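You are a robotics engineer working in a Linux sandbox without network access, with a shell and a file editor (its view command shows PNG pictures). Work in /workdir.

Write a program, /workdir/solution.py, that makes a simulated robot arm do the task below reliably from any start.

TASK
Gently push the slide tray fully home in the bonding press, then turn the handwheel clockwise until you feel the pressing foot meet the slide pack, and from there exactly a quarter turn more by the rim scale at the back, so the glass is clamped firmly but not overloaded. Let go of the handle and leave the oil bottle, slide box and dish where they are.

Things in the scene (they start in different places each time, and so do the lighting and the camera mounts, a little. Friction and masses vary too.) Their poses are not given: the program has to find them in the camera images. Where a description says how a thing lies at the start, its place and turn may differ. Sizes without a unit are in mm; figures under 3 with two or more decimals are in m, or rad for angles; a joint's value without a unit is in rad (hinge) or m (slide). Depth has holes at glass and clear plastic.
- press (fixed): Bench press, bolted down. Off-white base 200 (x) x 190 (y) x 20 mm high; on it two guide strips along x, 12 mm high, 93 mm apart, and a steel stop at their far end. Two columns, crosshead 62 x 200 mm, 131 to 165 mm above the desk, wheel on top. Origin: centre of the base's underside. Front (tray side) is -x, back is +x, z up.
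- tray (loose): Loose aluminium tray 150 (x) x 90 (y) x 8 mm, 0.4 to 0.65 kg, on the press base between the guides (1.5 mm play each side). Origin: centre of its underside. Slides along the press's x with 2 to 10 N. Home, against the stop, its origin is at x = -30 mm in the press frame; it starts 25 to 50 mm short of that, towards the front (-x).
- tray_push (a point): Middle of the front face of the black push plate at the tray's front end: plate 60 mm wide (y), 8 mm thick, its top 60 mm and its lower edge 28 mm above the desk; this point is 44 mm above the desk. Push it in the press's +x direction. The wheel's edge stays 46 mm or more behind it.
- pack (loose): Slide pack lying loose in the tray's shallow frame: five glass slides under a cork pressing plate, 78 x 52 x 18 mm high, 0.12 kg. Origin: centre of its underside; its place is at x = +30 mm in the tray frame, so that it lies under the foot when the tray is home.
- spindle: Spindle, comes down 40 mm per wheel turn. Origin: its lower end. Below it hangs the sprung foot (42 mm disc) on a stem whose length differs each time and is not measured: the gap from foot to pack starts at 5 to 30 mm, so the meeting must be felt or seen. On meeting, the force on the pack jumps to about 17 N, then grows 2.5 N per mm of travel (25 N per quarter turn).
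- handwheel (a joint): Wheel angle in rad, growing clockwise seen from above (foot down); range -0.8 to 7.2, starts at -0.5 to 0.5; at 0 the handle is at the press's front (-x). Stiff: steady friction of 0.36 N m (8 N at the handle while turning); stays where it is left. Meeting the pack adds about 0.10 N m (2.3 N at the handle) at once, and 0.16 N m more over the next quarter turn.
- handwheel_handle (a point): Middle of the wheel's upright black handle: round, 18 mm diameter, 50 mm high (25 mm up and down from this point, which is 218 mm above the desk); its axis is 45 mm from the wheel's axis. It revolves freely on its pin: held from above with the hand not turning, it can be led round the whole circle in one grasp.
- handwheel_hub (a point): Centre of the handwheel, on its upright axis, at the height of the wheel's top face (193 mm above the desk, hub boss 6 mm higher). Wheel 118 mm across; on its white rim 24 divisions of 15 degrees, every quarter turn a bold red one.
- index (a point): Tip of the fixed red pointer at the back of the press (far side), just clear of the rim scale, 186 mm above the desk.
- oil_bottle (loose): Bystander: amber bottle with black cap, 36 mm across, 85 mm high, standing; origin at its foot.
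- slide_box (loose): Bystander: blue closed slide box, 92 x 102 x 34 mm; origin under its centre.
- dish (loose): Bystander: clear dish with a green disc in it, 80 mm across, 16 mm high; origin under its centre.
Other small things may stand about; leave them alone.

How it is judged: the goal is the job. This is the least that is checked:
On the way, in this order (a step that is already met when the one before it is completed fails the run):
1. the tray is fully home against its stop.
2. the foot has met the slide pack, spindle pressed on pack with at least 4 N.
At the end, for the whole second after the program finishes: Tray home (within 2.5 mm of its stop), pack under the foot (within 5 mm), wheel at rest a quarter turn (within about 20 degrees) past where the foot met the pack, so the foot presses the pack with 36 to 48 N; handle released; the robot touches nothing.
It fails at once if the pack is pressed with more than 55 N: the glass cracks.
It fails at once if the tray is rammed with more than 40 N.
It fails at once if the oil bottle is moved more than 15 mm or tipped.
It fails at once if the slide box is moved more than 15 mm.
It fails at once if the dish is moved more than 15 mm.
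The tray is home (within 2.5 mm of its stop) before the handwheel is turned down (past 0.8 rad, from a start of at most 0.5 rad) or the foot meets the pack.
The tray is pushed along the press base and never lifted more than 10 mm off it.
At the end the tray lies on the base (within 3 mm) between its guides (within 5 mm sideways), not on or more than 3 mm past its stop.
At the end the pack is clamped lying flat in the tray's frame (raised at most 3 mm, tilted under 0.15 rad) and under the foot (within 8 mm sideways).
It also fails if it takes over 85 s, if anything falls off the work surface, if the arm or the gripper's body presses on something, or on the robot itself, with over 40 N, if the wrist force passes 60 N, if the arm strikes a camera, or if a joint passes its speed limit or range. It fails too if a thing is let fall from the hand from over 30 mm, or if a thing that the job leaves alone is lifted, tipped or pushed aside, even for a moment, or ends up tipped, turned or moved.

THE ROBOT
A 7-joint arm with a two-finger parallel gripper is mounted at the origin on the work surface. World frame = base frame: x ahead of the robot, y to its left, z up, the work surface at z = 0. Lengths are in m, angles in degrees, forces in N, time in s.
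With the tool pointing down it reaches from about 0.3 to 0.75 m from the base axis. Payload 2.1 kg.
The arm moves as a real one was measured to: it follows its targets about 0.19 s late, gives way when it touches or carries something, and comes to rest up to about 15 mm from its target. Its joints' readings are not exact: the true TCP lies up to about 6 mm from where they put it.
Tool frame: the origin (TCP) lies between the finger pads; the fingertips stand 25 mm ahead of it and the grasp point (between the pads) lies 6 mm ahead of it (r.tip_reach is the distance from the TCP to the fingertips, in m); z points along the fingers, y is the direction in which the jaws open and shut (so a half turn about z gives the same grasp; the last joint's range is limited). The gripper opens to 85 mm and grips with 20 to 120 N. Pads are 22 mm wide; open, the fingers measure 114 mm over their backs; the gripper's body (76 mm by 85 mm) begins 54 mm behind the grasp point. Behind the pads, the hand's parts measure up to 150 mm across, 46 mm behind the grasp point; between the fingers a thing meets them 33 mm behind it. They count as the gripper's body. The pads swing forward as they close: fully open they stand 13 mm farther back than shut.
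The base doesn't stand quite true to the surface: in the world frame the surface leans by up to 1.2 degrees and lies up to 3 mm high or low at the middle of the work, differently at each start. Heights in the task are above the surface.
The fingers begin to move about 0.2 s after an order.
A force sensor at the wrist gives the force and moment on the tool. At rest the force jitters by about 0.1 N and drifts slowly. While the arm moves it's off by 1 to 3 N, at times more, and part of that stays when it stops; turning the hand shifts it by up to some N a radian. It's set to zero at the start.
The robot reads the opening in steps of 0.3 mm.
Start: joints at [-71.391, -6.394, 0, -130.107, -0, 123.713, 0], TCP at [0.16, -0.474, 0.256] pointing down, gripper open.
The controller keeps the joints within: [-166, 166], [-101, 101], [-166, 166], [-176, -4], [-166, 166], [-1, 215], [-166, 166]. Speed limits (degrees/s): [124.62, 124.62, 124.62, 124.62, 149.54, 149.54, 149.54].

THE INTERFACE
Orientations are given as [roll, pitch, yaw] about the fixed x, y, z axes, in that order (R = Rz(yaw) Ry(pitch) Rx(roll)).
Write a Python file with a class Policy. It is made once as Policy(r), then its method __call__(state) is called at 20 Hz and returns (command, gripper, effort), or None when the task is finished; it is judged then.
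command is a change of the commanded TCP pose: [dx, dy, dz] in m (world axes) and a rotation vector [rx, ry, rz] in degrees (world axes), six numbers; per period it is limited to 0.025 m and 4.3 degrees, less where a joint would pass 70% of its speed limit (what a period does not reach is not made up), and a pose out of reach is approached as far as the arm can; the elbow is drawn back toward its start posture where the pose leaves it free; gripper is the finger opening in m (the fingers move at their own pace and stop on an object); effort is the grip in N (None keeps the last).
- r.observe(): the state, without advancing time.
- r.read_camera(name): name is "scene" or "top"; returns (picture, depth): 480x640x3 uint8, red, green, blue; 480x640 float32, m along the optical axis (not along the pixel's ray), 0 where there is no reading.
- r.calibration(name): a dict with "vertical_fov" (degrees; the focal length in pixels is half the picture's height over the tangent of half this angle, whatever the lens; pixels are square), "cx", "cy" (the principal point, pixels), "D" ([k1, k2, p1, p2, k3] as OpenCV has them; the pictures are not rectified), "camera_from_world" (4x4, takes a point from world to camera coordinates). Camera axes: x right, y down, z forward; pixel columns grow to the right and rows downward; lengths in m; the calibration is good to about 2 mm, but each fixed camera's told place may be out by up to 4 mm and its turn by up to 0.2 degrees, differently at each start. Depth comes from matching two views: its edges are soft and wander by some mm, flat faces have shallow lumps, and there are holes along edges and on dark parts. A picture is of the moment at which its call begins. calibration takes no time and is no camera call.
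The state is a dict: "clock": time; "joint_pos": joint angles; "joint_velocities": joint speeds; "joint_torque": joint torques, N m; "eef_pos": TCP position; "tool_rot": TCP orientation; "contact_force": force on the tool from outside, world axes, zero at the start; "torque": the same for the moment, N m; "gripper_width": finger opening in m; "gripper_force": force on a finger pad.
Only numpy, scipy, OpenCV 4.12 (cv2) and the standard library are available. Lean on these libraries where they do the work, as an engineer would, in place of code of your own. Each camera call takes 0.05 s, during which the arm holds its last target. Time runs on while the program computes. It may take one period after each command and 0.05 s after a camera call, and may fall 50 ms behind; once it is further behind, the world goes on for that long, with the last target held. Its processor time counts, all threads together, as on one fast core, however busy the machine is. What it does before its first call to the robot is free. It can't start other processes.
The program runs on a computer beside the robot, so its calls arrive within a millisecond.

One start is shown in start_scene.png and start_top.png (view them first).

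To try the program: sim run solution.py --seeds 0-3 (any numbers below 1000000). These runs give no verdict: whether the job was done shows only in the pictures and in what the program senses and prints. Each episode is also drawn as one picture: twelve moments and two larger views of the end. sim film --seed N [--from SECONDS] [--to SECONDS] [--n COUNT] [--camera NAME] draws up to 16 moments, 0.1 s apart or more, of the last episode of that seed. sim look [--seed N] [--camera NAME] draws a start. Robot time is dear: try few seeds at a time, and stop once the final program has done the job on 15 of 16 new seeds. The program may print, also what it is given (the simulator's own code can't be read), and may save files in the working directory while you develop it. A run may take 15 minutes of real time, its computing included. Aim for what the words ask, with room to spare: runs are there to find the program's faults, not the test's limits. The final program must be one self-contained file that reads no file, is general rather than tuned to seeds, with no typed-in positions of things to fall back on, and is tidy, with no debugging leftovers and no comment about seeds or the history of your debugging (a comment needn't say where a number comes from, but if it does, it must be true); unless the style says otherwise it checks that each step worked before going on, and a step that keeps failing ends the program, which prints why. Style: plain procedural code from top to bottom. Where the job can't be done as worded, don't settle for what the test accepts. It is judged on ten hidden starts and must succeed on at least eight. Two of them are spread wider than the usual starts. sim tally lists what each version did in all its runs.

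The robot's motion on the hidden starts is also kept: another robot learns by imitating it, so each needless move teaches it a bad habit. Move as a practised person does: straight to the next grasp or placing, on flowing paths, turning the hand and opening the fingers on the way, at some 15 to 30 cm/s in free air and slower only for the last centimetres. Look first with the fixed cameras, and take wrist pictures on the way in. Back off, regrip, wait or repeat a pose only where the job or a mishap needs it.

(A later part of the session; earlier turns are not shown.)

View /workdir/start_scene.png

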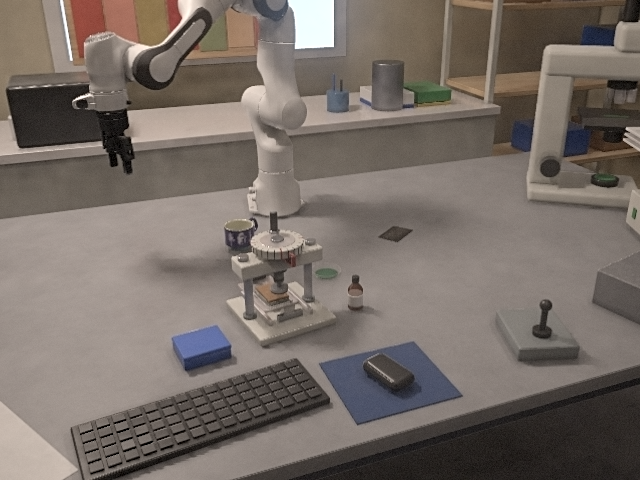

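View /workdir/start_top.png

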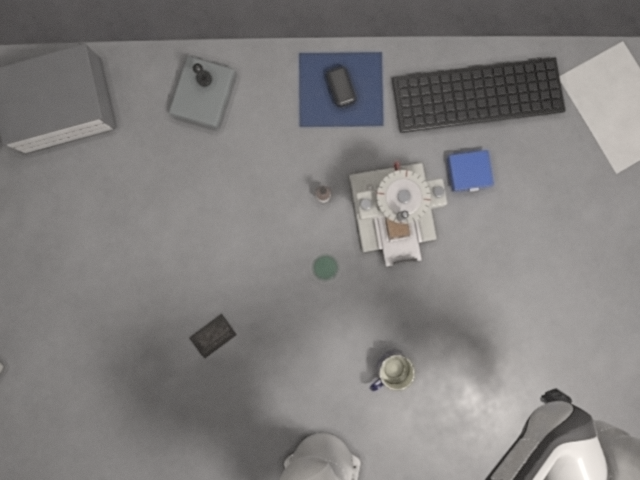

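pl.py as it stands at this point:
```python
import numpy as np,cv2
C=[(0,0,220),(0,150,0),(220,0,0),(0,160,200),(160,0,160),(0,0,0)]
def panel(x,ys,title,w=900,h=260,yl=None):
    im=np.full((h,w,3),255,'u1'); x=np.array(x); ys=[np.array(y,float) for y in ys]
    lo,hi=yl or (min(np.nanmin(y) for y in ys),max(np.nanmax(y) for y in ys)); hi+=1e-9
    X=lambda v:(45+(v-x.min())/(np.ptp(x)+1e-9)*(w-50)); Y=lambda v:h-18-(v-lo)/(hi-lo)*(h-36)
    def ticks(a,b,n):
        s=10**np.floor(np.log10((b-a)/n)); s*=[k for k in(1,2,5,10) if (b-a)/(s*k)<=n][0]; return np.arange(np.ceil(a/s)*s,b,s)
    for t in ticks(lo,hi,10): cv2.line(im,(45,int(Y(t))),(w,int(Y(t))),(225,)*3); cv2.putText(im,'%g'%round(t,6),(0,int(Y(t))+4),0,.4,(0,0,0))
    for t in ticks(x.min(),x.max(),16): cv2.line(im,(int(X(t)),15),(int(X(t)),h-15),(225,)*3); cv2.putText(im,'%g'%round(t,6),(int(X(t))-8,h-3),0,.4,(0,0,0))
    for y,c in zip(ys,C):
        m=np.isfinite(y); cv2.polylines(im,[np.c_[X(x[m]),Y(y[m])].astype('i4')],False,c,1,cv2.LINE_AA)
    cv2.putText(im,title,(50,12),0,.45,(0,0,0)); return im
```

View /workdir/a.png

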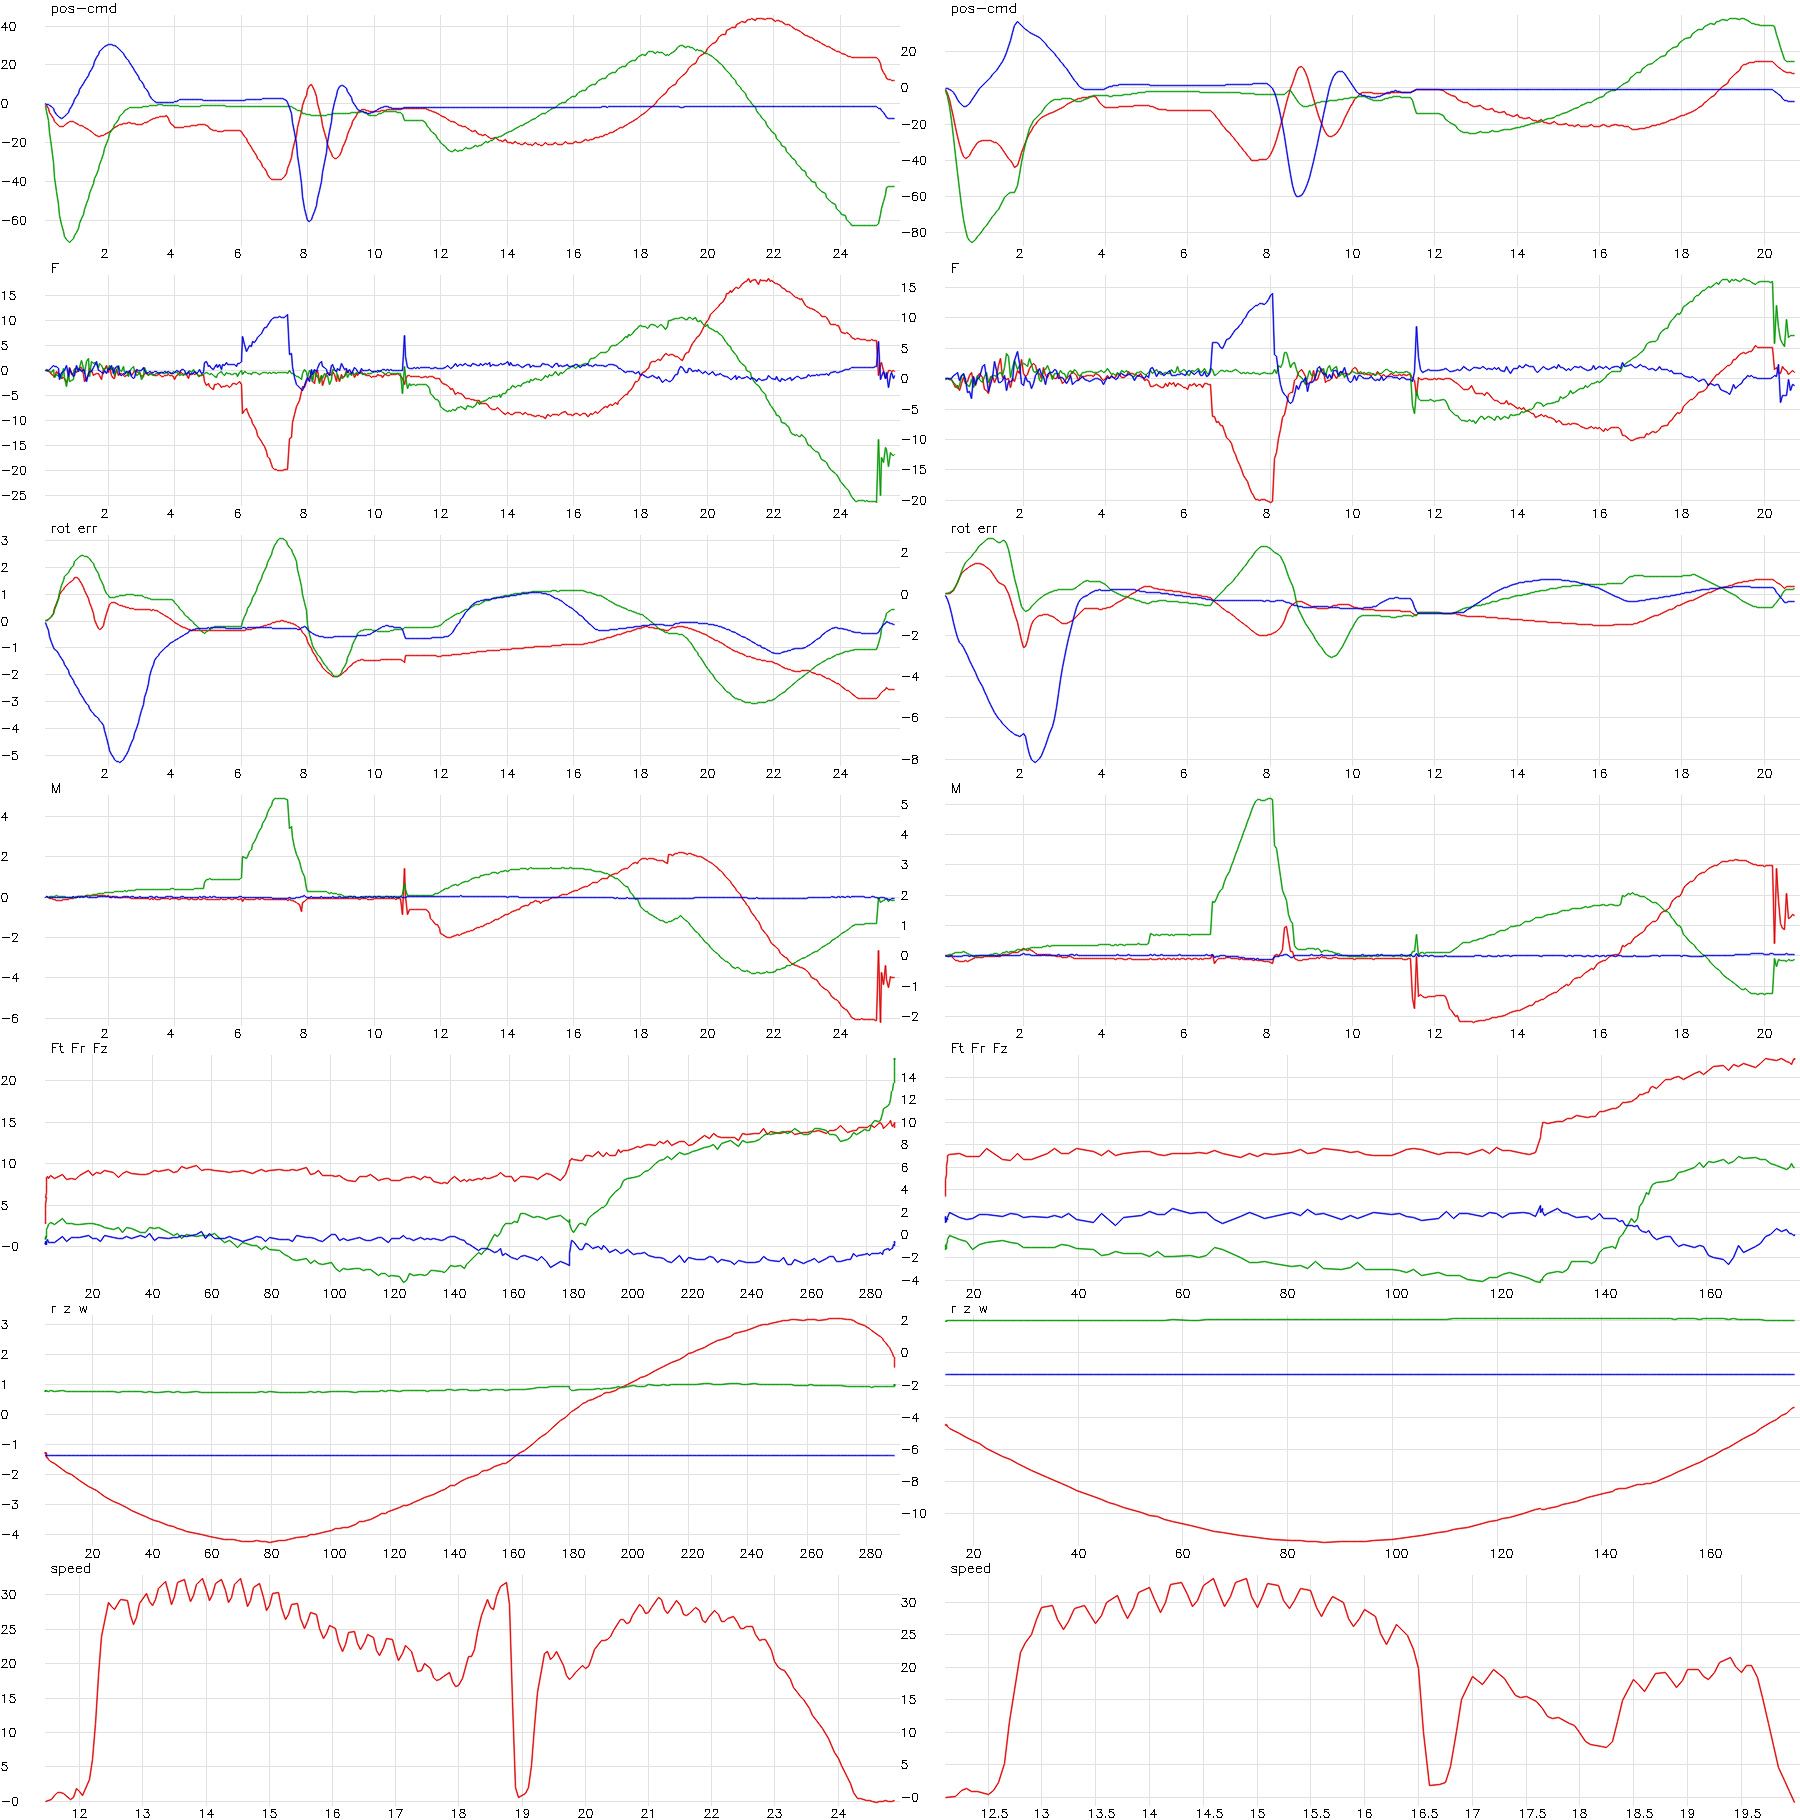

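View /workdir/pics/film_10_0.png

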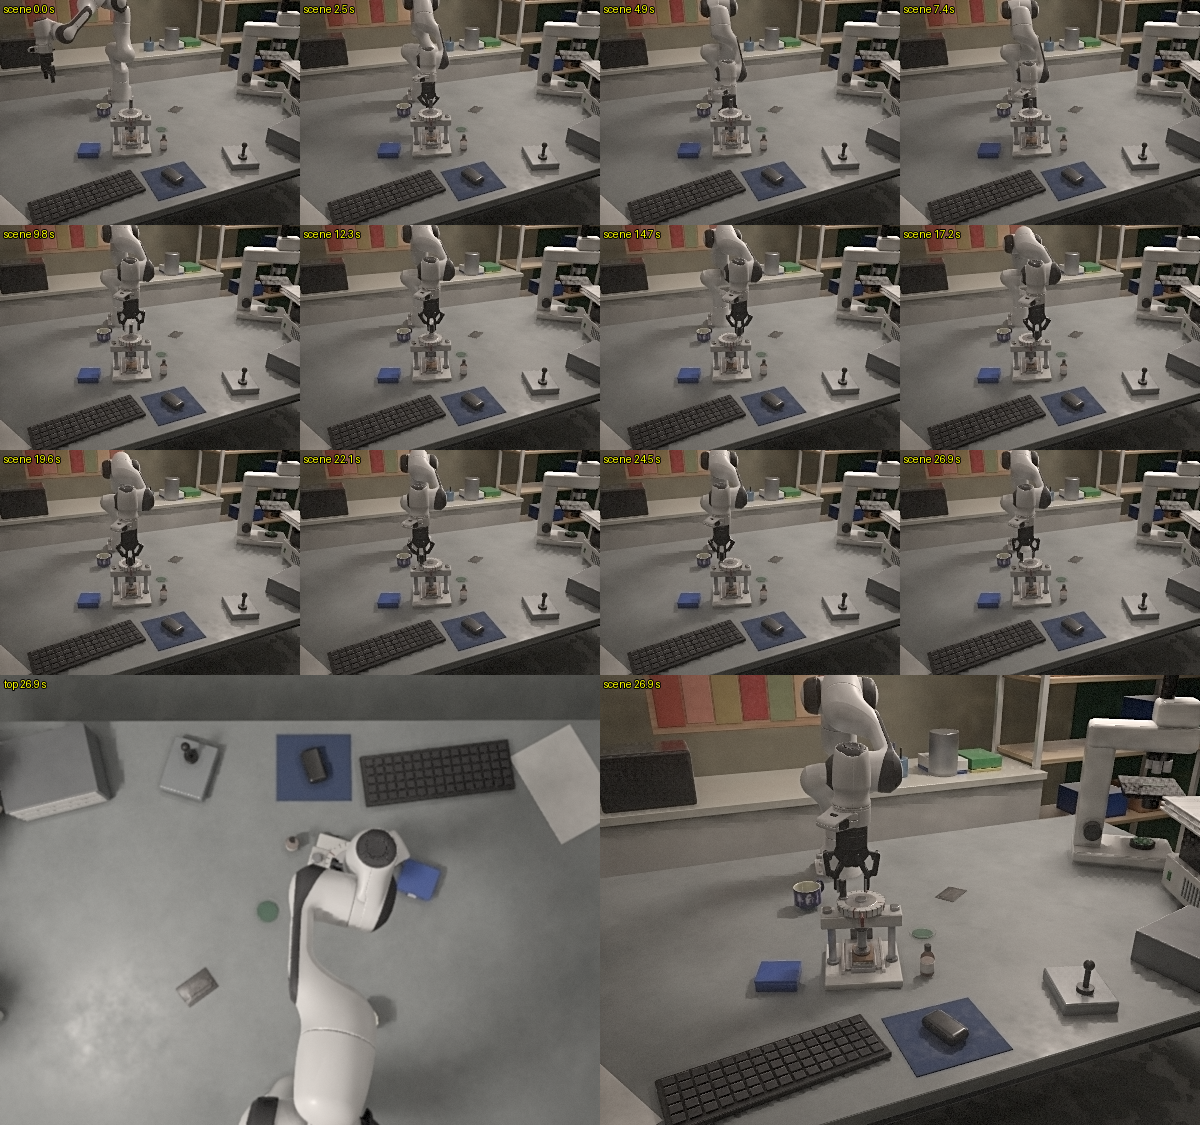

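```bash
cd /workdir; cat > solution.py <<'E'
"""Push the slide tray home, crank the foot down until it meets the pack, add a quarter turn.

The top camera's depth finds the press, the wrist force feels the tray's stop and the meeting
of foot and pack, and the scene camera reads the rim scale for the quarter turn.
Press frame: origin on the desk under the wheel's axis, x to the back, z up.
Wheel angles grow clockwise seen from above and are 0 with the handle at the front.
"""
from types import SimpleNamespace

import cv2
import numpy as np
from scipy.ndimage import gaussian_filter1d, map_coordinates
from scipy.optimize import least_squares
from scipy.spatial.transform import Rotation

# The press (m, rad).
WHEEL_RADIUS = 0.059
WHEEL_TOP = 0.193
CRANK_RADIUS = 0.045
HANDLE_DIAMETER = 0.018
CROSSHEAD_TOP = 0.165
PLATE_HOME = -0.105             # x of the push plate's face with the tray home
PLATE_THICKNESS = 0.008
DIVISIONS = 24
QUARTER_TURN = np.pi / 2
LONGEST_FREE_TURN = 2 * np.pi * 33 / 40     # the largest gap and 3 mm more

# The arm.
PERIOD = 0.05
LAG_PERIODS = 4
STIFFNESS = 450.0               # N/m, roughly
PAD_HALF_WIDTH = 0.011
TRAVEL_SPEED = 0.28
ACCELERATION = 0.5

# The job.
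PUSH_HEIGHT = 0.045
PUSH_LEAN = 12.0                # degrees; keeps the wrist clear of the handle
PUSH_SPEED = 0.04
HOME_FORCE = 14.0
JAM_FORCE = 26.0
GRASP_HEIGHT = 0.234            # of the TCP; the fingertips pass above the hub boss
OPENING = 0.065
GRIP = 70.0
CRANK_SPEED = 0.8               # rad/s
MEETING_STEP = 1.2              # N at the handle, half the rise that the meeting brings
STEP_WINDOW = 4                 # periods averaged on either side of a step in force


class StepFailed(Exception):
    """A step did not work; the message says why."""


# ---------------------------------------------------------------- seeing

def camera_matrix(cal):
    focal = 240.0 / np.tan(np.radians(cal["vertical_fov"]) / 2)
    return np.array([[focal, 0, cal["cx"]], [0, focal, cal["cy"]], [0, 0, 1.0]])


def world_points(depth, cal):
    """The world point of every pixel, NaN where there is no depth."""
    pixels = np.stack(np.meshgrid(np.arange(640.0), np.arange(480.0)), -1).reshape(-1, 1, 2)
    rays = cv2.undistortPoints(pixels, camera_matrix(cal), np.asarray(cal["D"])).reshape(480, 640, 2)
    points = np.dstack([rays, np.ones((480, 640))]) * np.where(depth > 0, depth, np.nan)[..., None]
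    pose = np.linalg.inv(cal["camera_from_world"])
    return points @ pose[:3, :3].T + pose[:3, 3]


def project(points, cal):
    pose = np.asarray(cal["camera_from_world"])
    pixels, _ = cv2.projectPoints(points.reshape(-1, 3), cv2.Rodrigues(pose[:3, :3])[0], pose[:3, 3],
                                  camera_matrix(cal), np.asarray(cal["D"]))
    return pixels.reshape(points.shape[:-1] + (2,))


def fit_desk(points):
    """Axes and origin of a frame that lies on the desk."""
    points = points[::3, ::3].reshape(-1, 3)
    points = points[(np.linalg.norm(points, axis=1) < 0.9) & (np.abs(points[:, 2]) < 0.03)]
    design = np.c_[points[:, :2], np.ones(len(points))]
    on_desk = np.ones(len(points), bool)
    for tolerance in (0.012, 0.007, 0.005, 0.004):
        plane = np.linalg.lstsq(design[on_desk], points[on_desk, 2], rcond=None)[0]
        on_desk = np.abs(design @ plane - points[:, 2]) < tolerance
    tilt, _ = Rotation.align_vectors([[-plane[0], -plane[1], 1.0]], [[0, 0, 1.0]])
    return tilt.as_matrix(), np.array([0, 0, plane[2]])


def find_press(depth, cal):
    """The press's frame, the wheel's angle and the x of the push plate's face, or None."""
    world = world_points(depth, cal)
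    desk_axes, desk_origin = fit_desk(world)
    points = (world - desk_origin) @ desk_axes
    tall = points[points[..., 2] > CROSSHEAD_TOP - 0.015]
    at_wheel_height = np.abs(points[..., 2] - WHEEL_TOP) < 0.012
    _, labels, stats, _ = cv2.connectedComponentsWithStats(at_wheel_height.astype(np.uint8))

    for label in 1 + np.argsort(-stats[1:, cv2.CC_STAT_AREA])[:8]:
        disc = points[labels == label][:, :2].astype(np.float32)
        centre, radius = cv2.minEnclosingCircle(disc)
        if abs(radius - WHEEL_RADIUS) > 0.015 or len(disc) < 600:
            continue
        rim = cv2.convexHull(disc)[:, 0].astype(float)
        hub = least_squares(lambda c: np.linalg.norm(rim - c, axis=1) - WHEEL_RADIUS, centre,
                            loss="soft_l1", f_scale=0.002).x

        around, height = tall[:, :2] - hub, tall[:, 2]
        distance = np.linalg.norm(around, axis=1)
        crosshead = around[(distance > WHEEL_RADIUS + 0.006) & (distance < 0.115) & (height < WHEEL_TOP - 0.01)]
        handle = around[(distance < WHEEL_RADIUS + 0.005) & (height > WHEEL_TOP + 0.022)]
        if len(crosshead) < 200 or len(handle) < 5:
            continue
        handle = handle.mean(axis=0)

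        # The crosshead's ends (the pointer left out) give y; the handle starts at the front.
        across = np.linalg.eigh(crosshead.T @ crosshead)[1][:, 1]
        ends = crosshead[np.abs(crosshead @ across) > 0.045]
        box = cv2.boxPoints(cv2.minAreaRect((1000 * ends).astype(np.float32))).astype(float)
        across = max(box[1] - box[0], box[2] - box[1], key=np.linalg.norm)
        back = np.array([across[1], -across[0]]) / np.linalg.norm(across)
        if back @ handle > 0:
            back = -back
        left = np.array([-back[1], back[0]])
        axes = desk_axes @ np.column_stack([np.r_[back, 0], np.r_[left, 0], [0, 0, 1]])
        origin = desk_origin + desk_axes @ np.r_[hub, 0]

        x, y, z = ((world.reshape(-1, 3) - origin) @ axes).T
        plate = x[(np.abs(x - PLATE_HOME + 0.028) < 0.038) & (np.abs(y) < 0.025) & (z > 0.04) & (z < 0.07)]
        if len(plate) >= 8:
            return SimpleNamespace(axes=axes, origin=origin,
                                   wheel_angle=np.arctan2(handle @ left, -handle @ back),
                                   plate_x=np.median(plate) - PLATE_THICKNESS / 2)
    return None


def outward(angle):
    """Unit vector(s) from the wheel's axis to the point of the wheel at this angle."""
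    return np.stack([-np.cos(angle), np.sin(angle), np.zeros_like(angle)], -1)


def scale_pattern(picture, scale, shifts):
    """Per pixel shift, the divisions' pattern: its size is their contrast, its phase their place."""
    pixels = scale.pixels + shifts[:, None, None, :]
    shade = map_coordinates(picture[..., 1], [pixels[..., 1], pixels[..., 0]], output=float, order=1).mean(axis=1)
    darkness = 1 - shade / (gaussian_filter1d(shade, 6, axis=1) + 1)
    return darkness @ (scale.weights * np.exp(1j * DIVISIONS * scale.angles)) / scale.weights.sum()


def find_scale(picture, cal, press):
    """The pixels of the scene picture that show the rim scale, or None."""
    camera = (np.linalg.inv(cal["camera_from_world"])[:3, 3] - press.origin) @ press.axes
    angles = np.arctan2(camera[1], -camera[0]) + np.radians(np.arange(-55.0, 56.0))
    rim = np.array([WHEEL_RADIUS * outward(angles) + [0, 0, WHEEL_TOP - below] for below in (0.005, 0.009, 0.013)])
    pixels = project(rim @ press.axes.T + press.origin, cal)
    pointer = np.array([[WHEEL_RADIUS, 0, 0.186], [WHEEL_RADIUS + 0.02, 0, 0.186]])
    pointer_columns = project(pointer @ press.axes.T + press.origin, cal)[:, 0]
    hidden = np.abs(pixels[1, :, 0] - pointer_columns.mean()) < np.ptp(pointer_columns) / 2 + 3
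    weights = np.hanning(len(angles)) ** 0.5 * gaussian_filter1d(1.0 - hidden, 2)
    scale = SimpleNamespace(angles=angles, pixels=pixels, weights=weights)

    # The two cameras disagree by some pixels: settle where the divisions are sharpest.
    shifts = np.mgrid[-8:9, -8:9].reshape(2, -1).T.astype(float)
    contrast = np.abs(scale_pattern(picture, scale, shifts))
    scale.pixels = pixels + shifts[np.argmax(contrast)]
    return scale if contrast.max() > 0.04 else None


def read_scale(r, scale):
    """The wheel's angle by the rim scale, up to a constant and whole divisions."""
    pattern = scale_pattern(r.read_camera("scene")[0], scale, np.zeros((1, 2)))[0]
    return np.angle(pattern) / DIVISIONS


def wrap(angle, period=2 * np.pi):
    return (angle + period / 2) % period - period / 2


# ---------------------------------------------------------------- moving (in the press frame)

def sense(arm, state):
    press = arm.press
    arm.clock = state["clock"]
    arm.position = (np.asarray(state["eef_pos"]) - press.origin) @ press.axes
    arm.rotation = Rotation.from_matrix(press.axes.T) * Rotation.from_euler("xyz", state["tool_rot"], degrees=True)
    arm.force = np.asarray(state["contact_force"]) @ press.axes
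    arm.width = state["gripper_width"]


def command(arm, position, rotation=None):
    """Spend one period with this pose as the target."""
    shift = position - arm.target
    shift *= min(1.0, 0.02 / max(np.linalg.norm(shift), 1e-9))
    turn = np.zeros(3) if rotation is None else (rotation * arm.target_rotation.inv()).as_rotvec()
    turn *= min(1.0, 0.07 / max(np.linalg.norm(turn), 1e-9))
    arm.target = arm.target + shift
    arm.target_rotation = Rotation.from_rotvec(turn) * arm.target_rotation
    state = yield np.r_[arm.press.axes @ shift, np.degrees(arm.press.axes @ turn)], arm.opening, GRIP
    sense(arm, state)


def plan_path(points, rounding, end_speed):
    """One position per period along a polyline whose corners are rounded over the given lengths."""
    points = np.array(points)
    u = np.linspace(0, 1, 30)[:, None]
    curve = [points[:1]]
    for before, corner, after, length in zip(points, points[1:], points[2:], rounding):
        entry, leave = (corner + (p - corner) * min(0.49, length / np.linalg.norm(p - corner)) for p in (before, after))
        curve.append((1 - u) ** 2 * entry + 2 * u * (1 - u) * corner + u ** 2 * leave)
    curve = np.vstack(curve + [points[-1:]])
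    along = np.r_[0, np.cumsum(np.linalg.norm(np.diff(curve, axis=0), axis=1))]
    path, done = [], 0.0
    while done < along[-1]:
        speed = min(TRAVEL_SPEED, ACCELERATION * PERIOD * (len(path) + 1),
                    np.sqrt(end_speed ** 2 + ACCELERATION * (along[-1] - done)))
        done += speed * PERIOD
        path.append([np.interp(done, along, axis) for axis in curve.T])
    return np.array(path)


def travel(arm, points, rounding=(), rotation=None, end_speed=0.0, opening=None):
    """Flow through the points, turning the hand and setting the fingers on the way.

    Over the slow end of the path the arm's following error is trimmed out of the target.
    """
    path = plan_path([arm.target, *points], rounding, end_speed)
    start = arm.target_rotation
    turn = np.zeros(3) if rotation is None else (rotation * start.inv()).as_rotvec()
    trim = np.zeros(3)
    for i, point in enumerate(path):
        if opening is not None and i >= len(path) // 3:
            arm.opening = opening
        u = min(1.0, (i + 1) / (0.8 * len(path)))
        yield from command(arm, point + trim, Rotation.from_rotvec(turn * u * u * (3 - 2 * u)) * start)
        if i > max(LAG_PERIODS, len(path) - 10):
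            trim += 0.08 * (path[i + 1 - LAG_PERIODS] - arm.position)
        if np.linalg.norm(arm.force) > JAM_FORCE:
            raise StepFailed("the hand ran into something on its way")


def unload(arm):
    """Let the target fall back until the arm no longer leans on what it touches."""
    for _ in range(12):
        if np.linalg.norm(arm.force) < 2.5:
            break
        yield from command(arm, arm.target + 0.3 * arm.force / STIFFNESS)


def hand_rotation(lean=0.0):
    """Fingers down and leaning toward the back, jaws along the press's y."""
    return Rotation.from_euler("xy", [180.0, -lean], degrees=True)


# ---------------------------------------------------------------- the steps

def look(r):
    top_cal, scene_cal = r.calibration("top"), r.calibration("scene")
    for _ in range(4):
        press = find_press(r.read_camera("top")[1], top_cal)
        scale = press and find_scale(r.read_camera("scene")[0], scene_cal, press)
        if scale:
            return press, scale
    raise StepFailed("the rim scale cannot be made out" if press else "the press cannot be found")


def push_tray_home(arm, tip_reach):
    """Push with the shut fingers' leading edge. Returns the x error of the arm against the camera."""
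    edge = np.array([PAD_HALF_WIDTH, 0, tip_reach])
    rotation = hand_rotation(PUSH_LEAN)
    at_plate = np.array([arm.press.plate_x, 0, PUSH_HEIGHT]) - rotation.apply(edge)
    yield from travel(arm, [at_plate + [-0.05, 0, 0.14], at_plate + [-0.035, 0, 0], at_plate + [-0.015, 0, 0]],
                      (0.09, 0.02), rotation, PUSH_SPEED, opening=0.0)

    for _ in range(2):
        track = []
        while True:
            correction = 0.08 * (at_plate - arm.position)
            yield from command(arm, arm.target + [PUSH_SPEED * PERIOD, correction[1], correction[2]])
            track.append((arm.position + arm.rotation.apply(edge))[0])
            past_home = track[-1] - PLATE_HOME
            stalled = len(track) > 6 and track[-1] - track[-6] < 0.001
            if stalled and -arm.force[0] > HOME_FORCE and abs(past_home) < 0.015:
                return past_home
            if np.linalg.norm(arm.force) > JAM_FORCE or past_home > 0.02 or len(track) > 120:
                break
        yield from travel(arm, [arm.position + [-0.02, 0, 0]])
    raise StepFailed(f"the tray's stop was not felt; the push ended {1000 * past_home:+.0f} mm from home")


def grasp_handle(arm, x_error):
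    handle = CRANK_RADIUS * outward(arm.press.wheel_angle) + [x_error, 0, GRASP_HEIGHT]
    clear_of_plate = arm.position + [-0.025, 0, 0]
    route = [clear_of_plate, np.r_[clear_of_plate[0], handle[1], GRASP_HEIGHT + 0.025]]
    yield from unload(arm)

    for x_shift in (0.0, 0.008, -0.008):
        goal = handle + [x_shift, 0, 0]
        yield from travel(arm, route + [goal], (0.02, 0.06), hand_rotation(), opening=OPENING)
        arm.opening = 0.0
        widths = []
        while len(widths) < 40:
            # Home in until the pads are near, then give way so that they centre on the handle.
            if arm.width > 0.04:
                shift = 0.12 * (goal - arm.position) * (len(widths) >= LAG_PERIODS - 1)
            else:
                shift = 0.2 * arm.force * [0, 1, 0] / STIFFNESS
            yield from command(arm, arm.target + shift)
            widths.append(arm.width)
            if len(widths) > 8 and widths[-3] - widths[-1] < 0.0005:
                break
        if abs(arm.width - HANDLE_DIAMETER) < 0.004:
            return
        yield from let_go(arm)
        route = []
    raise StepFailed("the handle could not be grasped")


def fit_hub(track, guess):
    """The centre of the circle that the hand has been led along."""
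    track = np.array(track)[:, :2]
    hub = guess[:2].copy()
    for _ in range(2):
        distance = np.linalg.norm(track - hub, axis=1)
        normals = (track - hub) / distance[:, None]
        hub += np.linalg.solve(normals.T @ normals + 0.3 * np.eye(2),
                               normals.T @ (distance - CRANK_RADIUS) + 0.3 * (guess[:2] - hub))
    return np.r_[hub, guess[2]]


def hand_angle(position, hub, near):
    return near + wrap(np.arctan2(position[1] - hub[1], hub[0] - position[0]) - near)


def find_meeting(drag):
    """The sample at which the drag on the handle stepped up and stayed up, or None."""
    n = STEP_WINDOW
    if len(drag) < 3 * n:
        return None
    drag = np.array(drag)
    means = np.convolve(drag, np.ones(n) / n, "valid")
    steps = means[n:] - means[:-n]
    steps[means[-1] - means[:-n] < MEETING_STEP] = 0
    best = np.argmax(steps)
    return best + n if steps[best] > MEETING_STEP else None


def turn_wheel(r, arm, scale):
    """Crank to the meeting and a quarter turn on. Returns the scale reading due at the end."""
    start = angle = arm.press.wheel_angle
    hub = hub_guess = arm.position - CRANK_RADIUS * outward(start)
    height = arm.target[2]
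    lead = side = 0.0           # how far the target runs ahead of the hand, and outside its circle
    track, angles, drag = [], [], []
    met = marked = scale_error = None
    remaining = np.inf

    while remaining > np.radians(1.5):
        radial, tangent = outward(angle), outward(angle + np.pi / 2)
        speed = min(CRANK_SPEED, 0.12 + 2.5 * remaining)
        lead += CRANK_RADIUS * speed * PERIOD * (1 if track else 2)
        side += 0.1 * (arm.force @ radial) / STIFFNESS
        ahead = angle + speed * PERIOD
        target = arm.position + lead * outward(ahead + np.pi / 2) + side * outward(ahead)
        before = arm.position
        yield from command(arm, np.r_[target[:2], height])
        lead -= (arm.position - before) @ tangent

        if abs(arm.width - HANDLE_DIAMETER) > 0.005:
            raise StepFailed("the handle slipped out of the fingers")
        if np.linalg.norm(arm.force) > JAM_FORCE or lead > 0.08:
            raise StepFailed("the wheel is jammed")
        angle = hand_angle(arm.position, hub, angle)
        if angle - start < np.radians(5) and not track:
            continue
        track.append(arm.position)
        hub = fit_hub(track, hub_guess)
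        angle = hand_angle(arm.position, hub, angle)
        angles.append(angle)
        drag.append(-arm.force @ outward(angle + np.pi / 2))

        meeting = find_meeting(drag)
        if meeting is None:
            met, remaining = None, np.inf
            if angle - start > LONGEST_FREE_TURN:
                raise StepFailed("the foot was not felt to meet the pack")
            continue
        if met is None or abs(meeting - met) > STEP_WINDOW:
            marked, mark, scale_error = len(track) - 1, read_scale(r, scale), None
        met = meeting

        # The hand's path counts whole divisions; the scale, read again near the end, settles the rest.
        met_angle, mark_angle = (hand_angle(track[i], hub, angles[i]) for i in (met, marked))
        remaining = met_angle + QUARTER_TURN - angle
        if scale_error is None and remaining < np.radians(12):
            scale_error = wrap(read_scale(r, scale) - mark - (angle - mark_angle), 2 * np.pi / DIVISIONS)
        remaining -= scale_error or 0.0

    rise = np.mean(drag[-STEP_WINDOW:]) - np.mean(drag[met - STEP_WINDOW:met])
    print(f"Met the pack after {np.degrees(met_angle - start):.0f} degrees; the drag has since risen {rise:.1f} N.")
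    if rise < 3.0:
        raise StepFailed("the drag on the handle did not grow as it does when the pack is clamped")
    return mark + met_angle - mark_angle + QUARTER_TURN


def let_go(arm):
    yield from unload(arm)
    arm.opening = OPENING
    for _ in range(20):
        yield from command(arm, arm.target)
        if arm.width > 0.04:
            break
    yield from travel(arm, [arm.position + [0, 0, 0.065]])


def job(r):
    arm = None
    try:
        press, scale = look(r)
        arm = SimpleNamespace(press=press)
        sense(arm, r.observe())
        arm.target, arm.target_rotation, arm.opening = arm.position, arm.rotation, arm.width

        x_error = yield from push_tray_home(arm, r.tip_reach)
        yield from grasp_handle(arm, x_error)
        due = yield from turn_wheel(r, arm, scale)
        yield from let_go(arm)

        off = wrap(read_scale(r, scale) - due, 2 * np.pi / DIVISIONS)
        print(f"Done: {np.degrees(QUARTER_TURN + off):.1f} degrees past the meeting by the rim scale.")
    except StepFailed as failure:
        print(f"Stopped: {failure}.")
        if arm is not None:
            yield from unload(arm)


class Policy:
    def __init__(self, r):
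        self.steps = job(r)
        self.started = False

    def __call__(self, state):
        try:
            order = self.steps.send(state if self.started else None)
        except StopIteration:
            return None
        self.started = True
        return order
E
cat > t1.py <<'E'
import pickle,glob,time
from solution import *
for f in sorted(glob.glob('data/g*.pkl')):
    d=pickle.load(open(f,'rb'));t=time.time()
    p=find_press(d['top'][1],d['top_cal']); t1=time.time(); s=find_scale(d['scene'][0],d['scene_cal'],p)
    c=scale_pattern(d['scene'][0],s,np.zeros((1,2)))[0]
    rim=WHEEL_RADIUS*outward(s.angles[55])+[0,0,WHEEL_TOP-.009]
    print(p.origin.round(4),round(p.wheel_angle,3),round(p.plate_x,4),abs(c).round(3),(s.pixels[1,55]-project(p.axes@rim+p.origin,d['scene_cal'])).round(),round(t1-t,2),round(time.time()-t1,3))
for f in ('data/e635.pkl','data/e566.pkl'):
    L,I,m=pickle.load(open(f,'rb')); p=SimpleNamespace(axes=m['R'],origin=m['o'])
    s=find_scale(I[0][1],m['cal'],p)
    t=np.array([l['clock'] for l in L if l['tag']=='turn']);P=(np.array([l['eef_pos'] for l in L if l['tag']=='turn'])-p.origin)@p.axes
    h=fit_hub(P,np.zeros(3));h=fit_hub(P,h);print(h)
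    th=np.unwrap(np.arctan2(P[:,1]-h[1],h[0]-P[:,0]))
    c=np.array([scale_pattern(i,s,np.zeros((1,2)))[0] for _,i in I]);a=np.interp([x for x,_ in I],t,th)
    e=np.angle(c)/24-a; print(np.degrees(wrap(e-e[0],np.pi/12)).round(1),abs(c).round(2))
E
python3 t1.py
```

```text
[ 6.333e-01 -1.404e-01 -1.000e-04] 0.118 -0.1347 0.078 [ 1. -4.] 0.06 0.005
[5.681e-01 2.199e-01 5.000e-04] 0.409 -0.1486 0.108 [-1.  2.] 0.05 0.005
[ 0.6093 -0.0663  0.006 ] 0.392 -0.1523 0.093 [1. 2.] 0.04 0.004
[ 0.6298 -0.0668  0.0017] 0.003 -0.1391 0.06 [ 1. -3.] 0.04 0.004
[ 6.466e-01 -1.000e-04  0.000e+00] -0.11 -0.1396 0.08 [ 0. -1.] 0.04 0.004
[ 0.5947 -0.0337 -0.0026] -0.413 -0.1479 0.081 [ 1. -3.] 0.04 0.004
[ 0.5625 -0.0522  0.0044] 0.281 -0.126 0.053 [8. 3.] 0.04 0.004
[ 0.00041485 -0.00361295  0.        ]
[ 0.  -0.2 -0.6 -0.8 -1.3 -1.1 -1.3 -1.8 -1.6 -2.  -2.1 -2.1 -1.9 -2.4
 -2.2 -2.6 -2.5 -2.7 -2.5 -2.8 -2.7 -2.7 -3.1 -2.8 -3.  -3.3 -3.2 -3.7
 -3.1 -3.4 -3.2 -3.5 -3.  -3.1 -2.9 -2.7 -2.6 -2.2 -2.1 -1.9 -2.1 -2.
 -2.1 -2. ] [0.08 0.07 0.07 0.07 0.08 0.08 0.06 0.06 0.06 0.06 0.07 0.07 0.06 0.07
 0.07 0.07 0.07 0.07 0.07 0.08 0.06 0.07 0.06 0.06 0.06 0.07 0.07 0.07
 0.07 0.08 0.07 0.07 0.07 0.05 0.07 0.08 0.07 0.07 0.06 0.08 0.07 0.07
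 0.08 0.07]
[-0.00043661 -0.01194264  0.        ]
[ 0.  -0.2 -0.5 -0.8 -0.8 -1.  -1.1 -1.1 -1.  -1.2 -0.7 -1.1 -1.3 -1.1
 -1.2 -1.4 -1.4 -1.8 -1.7 -1.9 -1.9 -2.  -2.2 -1.9 -1.8] [0.09 0.1  0.1  0.09 0.1  0.1  0.11 0.1  0.1  0.09 0.07 0.06 0.09 0.09
 0.09 0.11 0.09 0.11 0.09 0.1  0.11 0.1  0.09 0.08 0.09]
```

```bash
cd /workdir; cat > t2.py <<'E'
import pickle,glob
from solution import *
np.set_printoptions(linewidth=200)
for f in ['data/g6.pkl','data/g3.pkl']:
    d=pickle.load(open(f,'rb'))
    p=find_press(d['top'][1],d['top_cal']); s=find_scale(d['scene'][0],d['scene_cal'],p)
    rim=WHEEL_RADIUS*outward(s.angles[55])+[0,0,WHEEL_TOP-.009]
    s.pixels=s.pixels-(s.pixels[1,55]-project(p.axes@rim+p.origin,d['scene_cal']))
    sh=np.mgrid[-10:11,-12:13:2].reshape(2,-1).T.astype(float)
    print((abs(scale_pattern(d['scene'][0],s,sh)).reshape(21,13).T*1000).astype(int))
E
python3 t2.py
cat > tail.py <<'E'

import pickle
_P=Policy; _sense=sense; _LOG=[]; _A=[]
def sense(arm,state):
    _sense(arm,state)
    import sys
    f=sys._getframe(2); names=[]
    while f and len(names)<3: names.append(f.f_code.co_name); f=f.f_back
    _LOG.append(dict(state,p=arm.position,c=getattr(arm,'target',arm.position),F=arm.force,tag=names[0],rot=arm.rotation.as_quat()))
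    _A[:]=[arm]
class Policy(_P):
    def __call__(s,st):
        o=_P.__call__(s,st)
        if o is None and _A:
            p=_A[0].press; n='/workdir/data/r%03d_%03d.pkl'%(round(p.origin[0]*1000),round(p.origin[1]*1000)+500)
            pickle.dump((_LOG,vars(p)),open(n,'wb')); print(n)
        return o
E
cat > a2.py <<'E'
import pickle,sys
from pl import *
from solution import fit_hub
cols=[]
for f in sys.argv[1:]:
    L,m=pickle.load(open(f,'rb')); R=m['axes']
    A=lambda k:np.array([l[k] for l in L])
    t=A('clock');p=A('p');c=A('c');F=A('F');M=A('torque')@R
    tg=A('tag'); print(f,[(str(tg[i]),round(float(t[i]),2)) for i in range(len(t)) if i==0 or tg[i]!=tg[i-1]])
    k=tg=='turn_wheel';h=fit_hub(p[k],fit_hub(p[k],np.zeros(3)));q=p[k]-h;th=np.unwrap(np.arctan2(q[:,1],-q[:,0]))
    T=np.c_[np.sin(th),np.cos(th),0*th];N=np.c_[-np.cos(th),np.sin(th),0*th]
    d=np.degrees(th); w=1800//len(sys.argv[1:])
    cols.append(np.vstack([panel(t,np.clip(p,-.25,.3).T*1000,'pos',w),panel(t,[np.linalg.norm(np.gradient(p,t,axis=0),axis=1)*1000,A('gripper_width')*1000],'speed,width',w),panel(t,F.T,'F',w),
      panel(d,[-(F[k]*T).sum(1),(F[k]*N).sum(1),F[k,2],(M[k]*N).sum(1)/.23],'Ft Fr Fz M',w),panel(t[k],[np.gradient(d,t[k])],'speed',w)]))
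cv2.imwrite('a.png',np.hstack(cols))
E
cat solution.py tail.py > dev.py; sim run dev.py --seeds 1-2; python3 a2.py data/r*.pkl
```

View /workdir/a.png

```text
[[ 9  8 10 12 13 16 18 19 19 19 17 14 10  8  9 10  9  8  6  5  5]
 [11  8  5  1  6 10 11 10  9  9  8  7  7  9 11 12 12 13 11 10  7]
 [ 3  2  3  3  2  2  1  2  3  3  2  0  1  2  3  3  2  1  2  3  3]
 [12  9  6  4  2  0  0  1  1  1  2  3  3  3  4  4  4  4  7 11 15]
 [18 19 19 17 16 14 11 13 16 18 19 18 18 19 20 20 19 15 10  4  4]
 [18 19 21 22 23 25 26 27 30 33 34 34 32 31 32 30 25 19 15 13 17]
 [17 20 22 23 23 25 27 33 42 48 52 51 47 41 36 31 30 31 30 28 32]
 [20 21 24 27 28 31 32 35 41 47 51 49 46 43 41 36 38 42 46 51 60]
 [19 21 24 28 31 31 32 33 36 40 43 40 37 36 38 41 44 48 49 49 51]
 [15 18 22 25 27 26 22 18 16 18 18 17 16 17 20 21 21 20 18 18 18]
 [ 7 11 14 15 10  6  7  8  7  5  4  5  7  9 10 10 10 13 19 24 25]
 [ 3  7 10 10 10 11 11 12 14 13 11  9  9  9 10 11 11 15 21 26 30]
 [ 8  8  8  8  9 10 11 12 12  9  6  5  5  5  6  9 10 14 20 24 25]]
[[10 11 11 11 10  8  8  9  7  6  6  5  5  4  4  4  4  4  3  1  1]
 [ 7  7  8 10  9  8  6  5  5  6  6  5  5  5  6  7  7  6  3  2  6]
 [23 23 22 19 14 11  9  8 10 11 12 14 15 16 16 16 14 12 13 19 22]
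 [29 32 35 35 33 29 25 24 26 29 29 29 31 33 33 30 29 31 35 37 38]
 [27 28 28 32 36 42 43 45 48 53 54 54 52 45 39 36 34 32 28 23 20]
 [10 10 13 17 22 27 32 39 46 52 54 54 51 47 41 37 38 40 41 36 31]
 [26 26 24 22 18 19 22 29 38 44 45 45 43 40 34 28 24 21 21 21 19]
 [24 22 19 15 12 14 17 17 18 20 22 23 22 21 18 15 12  9  8  6  3]
 [11 10 10  9 10 12 15 15 12  7  3  1  0  1  3  7  9 10 10 11 11]
 [ 8 10 10 10 11 14 15 14 11  6  5  5  6  4  1  4  8 12 15 18 19]
 [13 13 14 16 19 20 19 16 12  5  0  1  1  0  2  7 13 16 19 21 23]
 [12 15 17 20 21 20 18 16 13  7  4  4  4  4  6 10 15 17 17 16 16]
 [10 10 12 13 13 13 12 12 13 10  6  3  1  2  5 10 13 13 13 12 14]]
seed 1: ran (15.95 s)
  peaks (forces smoothed over 0.04 s; joint_speed as a share of its limit): {'wrist_N': 21.33, 'joint_speed': 0.69}
  printed:
    Met the pack after 95 degrees; the drag has since risen 7.8 N.
    Done: 91.3 degrees past the meeting by the rim scale.
    /workdir/data/r566_720.pkl
seed 2: ran (15.6 s)
  peaks (forces smoothed over 0.04 s; joint_speed as a share of its limit): {'wrist_N': 16.65, 'joint_speed': 0.63}
  printed:
    Met the pack after 95 degrees; the drag has since risen 6.0 N.
    Done: 90.4 degrees past the meeting by the rim scale.
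    /workdir/data/r647_501.pkl
seed 1 drawn, picture: /workdir/pics/film_12_1.png
seed 2 drawn, picture: /workdir/pics/film_12_2.png
2 run
data/r566_720.pkl [('__call__', 0.1), ('travel', 0.15), ('push_tray_home', 3.65), ('unload', 5.8), ('travel', 6.1), ('grasp_handle', 7.85), ('turn_wheel', 8.5), ('unload', 13.05), ('let_go', 13.4), ('travel', 13.8)]
data/r647_501.pkl [('__call__', 0.1), ('travel', 0.15), ('push_tray_home', 3.4), ('unload', 5.35), ('travel', 5.65), ('grasp_handle', 7.4), ('turn_wheel', 8.05), ('unload', 12.85), ('let_go', 13.15), ('travel', 13.55)]
```

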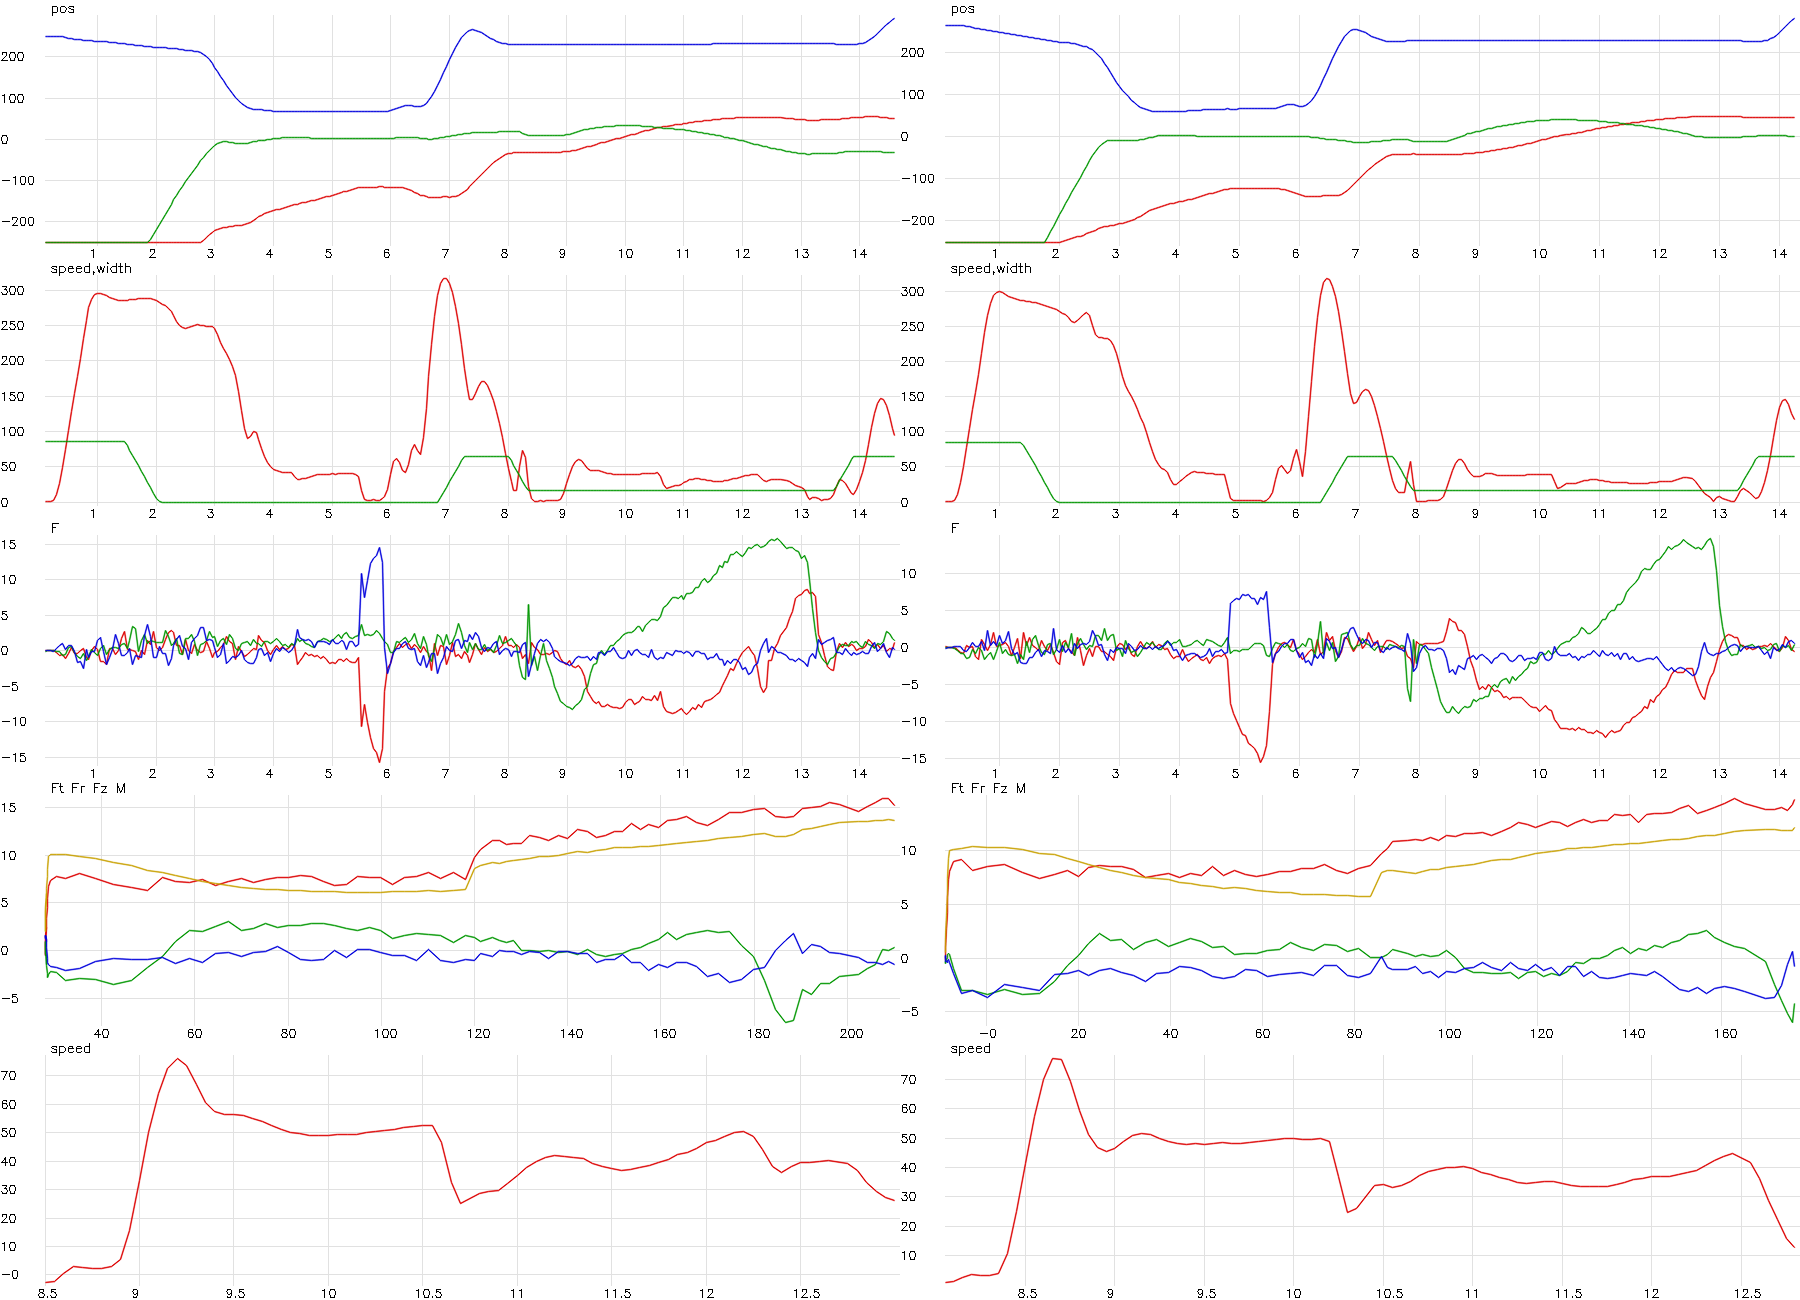

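```bash
cd /workdir; python3 - <<'E'
import pickle,glob,numpy as np
for f in glob.glob('data/r*'):
    L,m=pickle.load(open(f,'rb')); v=np.abs([l['joint_velocities'] for l in L]); print(v.max(0).round(),[round(L[i]['clock'],2) for i in v.argmax(0)])
s=open('solution.py').read()
def R(a,b):
    global s
    assert s.count(a)==1,a
    s=s.replace(a,b)
R("PAD_HALF_WIDTH = 0.011\n","SENSOR_LEVER = 0.23             # m from the wrist sensor to the grasp, roughly\nPAD_HALF_WIDTH = 0.011\n")
R("np.mgrid[-8:9, -8:9]","np.mgrid[-5:6, -8:9]")
R("contrast.max() > 0.04","contrast.max() > 0.02")
R("""    arm.width = state""","""    arm.moment = np.asarray(state["torque"]) @ press.axes
    arm.width = state""")
R("""    clear_of_plate = arm.position + [-0.025, 0, 0]
    route = [clear_of_plate, np.r_[clear_of_plate[0], handle[1], GRASP_HEIGHT + 0.025]]
    yield from unload(arm)
""","""    clear_of_plate = np.r_[arm.position[0] - 0.025, arm.target[1:]]
    route = [clear_of_plate, np.r_[clear_of_plate[0], handle[1], GRASP_HEIGHT + 0.025]]
""")
R("""        yield from let_go(arm)
        route = []""","""        yield from let_go(arm)
        route = [handle + [0, 0, 0.02]]""")
R("""        lead += CRANK_RADIUS * speed * PERIOD * (1 if track else 2)
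""","""        lead = max(lead, 0.012) + CRANK_RADIUS * speed * PERIOD
""")
R("""        drag.append(-arm.force @ outward(angle + np.pi / 2))
""","""        drag.append(handle_drag(arm, angle))
""")
R("""def find_meeting""",'''def handle_drag(arm, angle):
    """The handle's resistance in N: the mean of what the wrist's force and its moment say."""
    return (-arm.force @ outward(angle + np.pi / 2) + arm.moment @ outward(angle) / SENSOR_LEVER) / 2


def find_meeting''')
R("""    if rise < 3.0:""","""    if rise < 2 * MEETING_STEP:""")
R("""def let_go(arm):
    yield from unload(arm)
    arm.opening = OPENING
    for _ in range(20):
        yield from command(arm, arm.target)
        if arm.width > 0.04:
            break
    yield from travel(arm, [arm.position + [0, 0, 0.065]])


""","")
R('''def unload(arm):
    """Let the target fall back until the arm no longer leans on what it touches."""
''','''def let_go(arm):
    """Stop leaning on what the hand touches, so that it does not spring away, and open it."""
''')
R('''0.3 * arm.force / STIFFNESS)
''','''0.3 * arm.force / STIFFNESS)
    arm.opening = OPENING
    for _ in range(30):
        yield from command(arm, arm.target)
        if arm.width > 0.04:
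            break
''')
R('''def job(r):''','''def leave_wheel(r, arm, scale, due):
    yield from let_go(arm)
    if arm.width <= 0.04:
        raise StepFailed("the fingers do not open")
    yield from travel(arm, [arm.position + [0, 0, 0.065]])
    off = np.degrees(wrap(read_scale(r, scale) - due, 2 * np.pi / DIVISIONS))
    if abs(off) > 5:
        raise StepFailed(f"the wheel came to rest {off:+.1f} degrees from the quarter turn")
    print(f"Done: {90 + off:.1f} degrees past the meeting by the rim scale.")


def job(r):''')
R('''        yield from let_go(arm)

        off = wrap(read_scale(r, scale) - due, 2 * np.pi / DIVISIONS)
        print(f"Done: {np.degrees(QUARTER_TURN + off):.1f} degrees past the meeting by the rim scale.")
''','''        yield from leave_wheel(r, arm, scale, due)
''')
R("            yield from unload(arm)","            yield from let_go(arm)")
open('solution.py','w').write(s)
E
```

```bash
cd /workdir; sim film --seed 1 --from 3 --to 8.6 --n 12
```

```text
[ 43.  56.  29.  36. 102.  67.  72.] [3.4, 3.05, 2.85, 0.95, 3.5, 6.9, 3.5]
[33. 49. 37. 34. 94. 63. 69.] [1.65, 2.8, 3.2, 6.75, 3.1, 6.45, 3.1]
```

```text
picture: /workdir/pics/part_0_1.png
```

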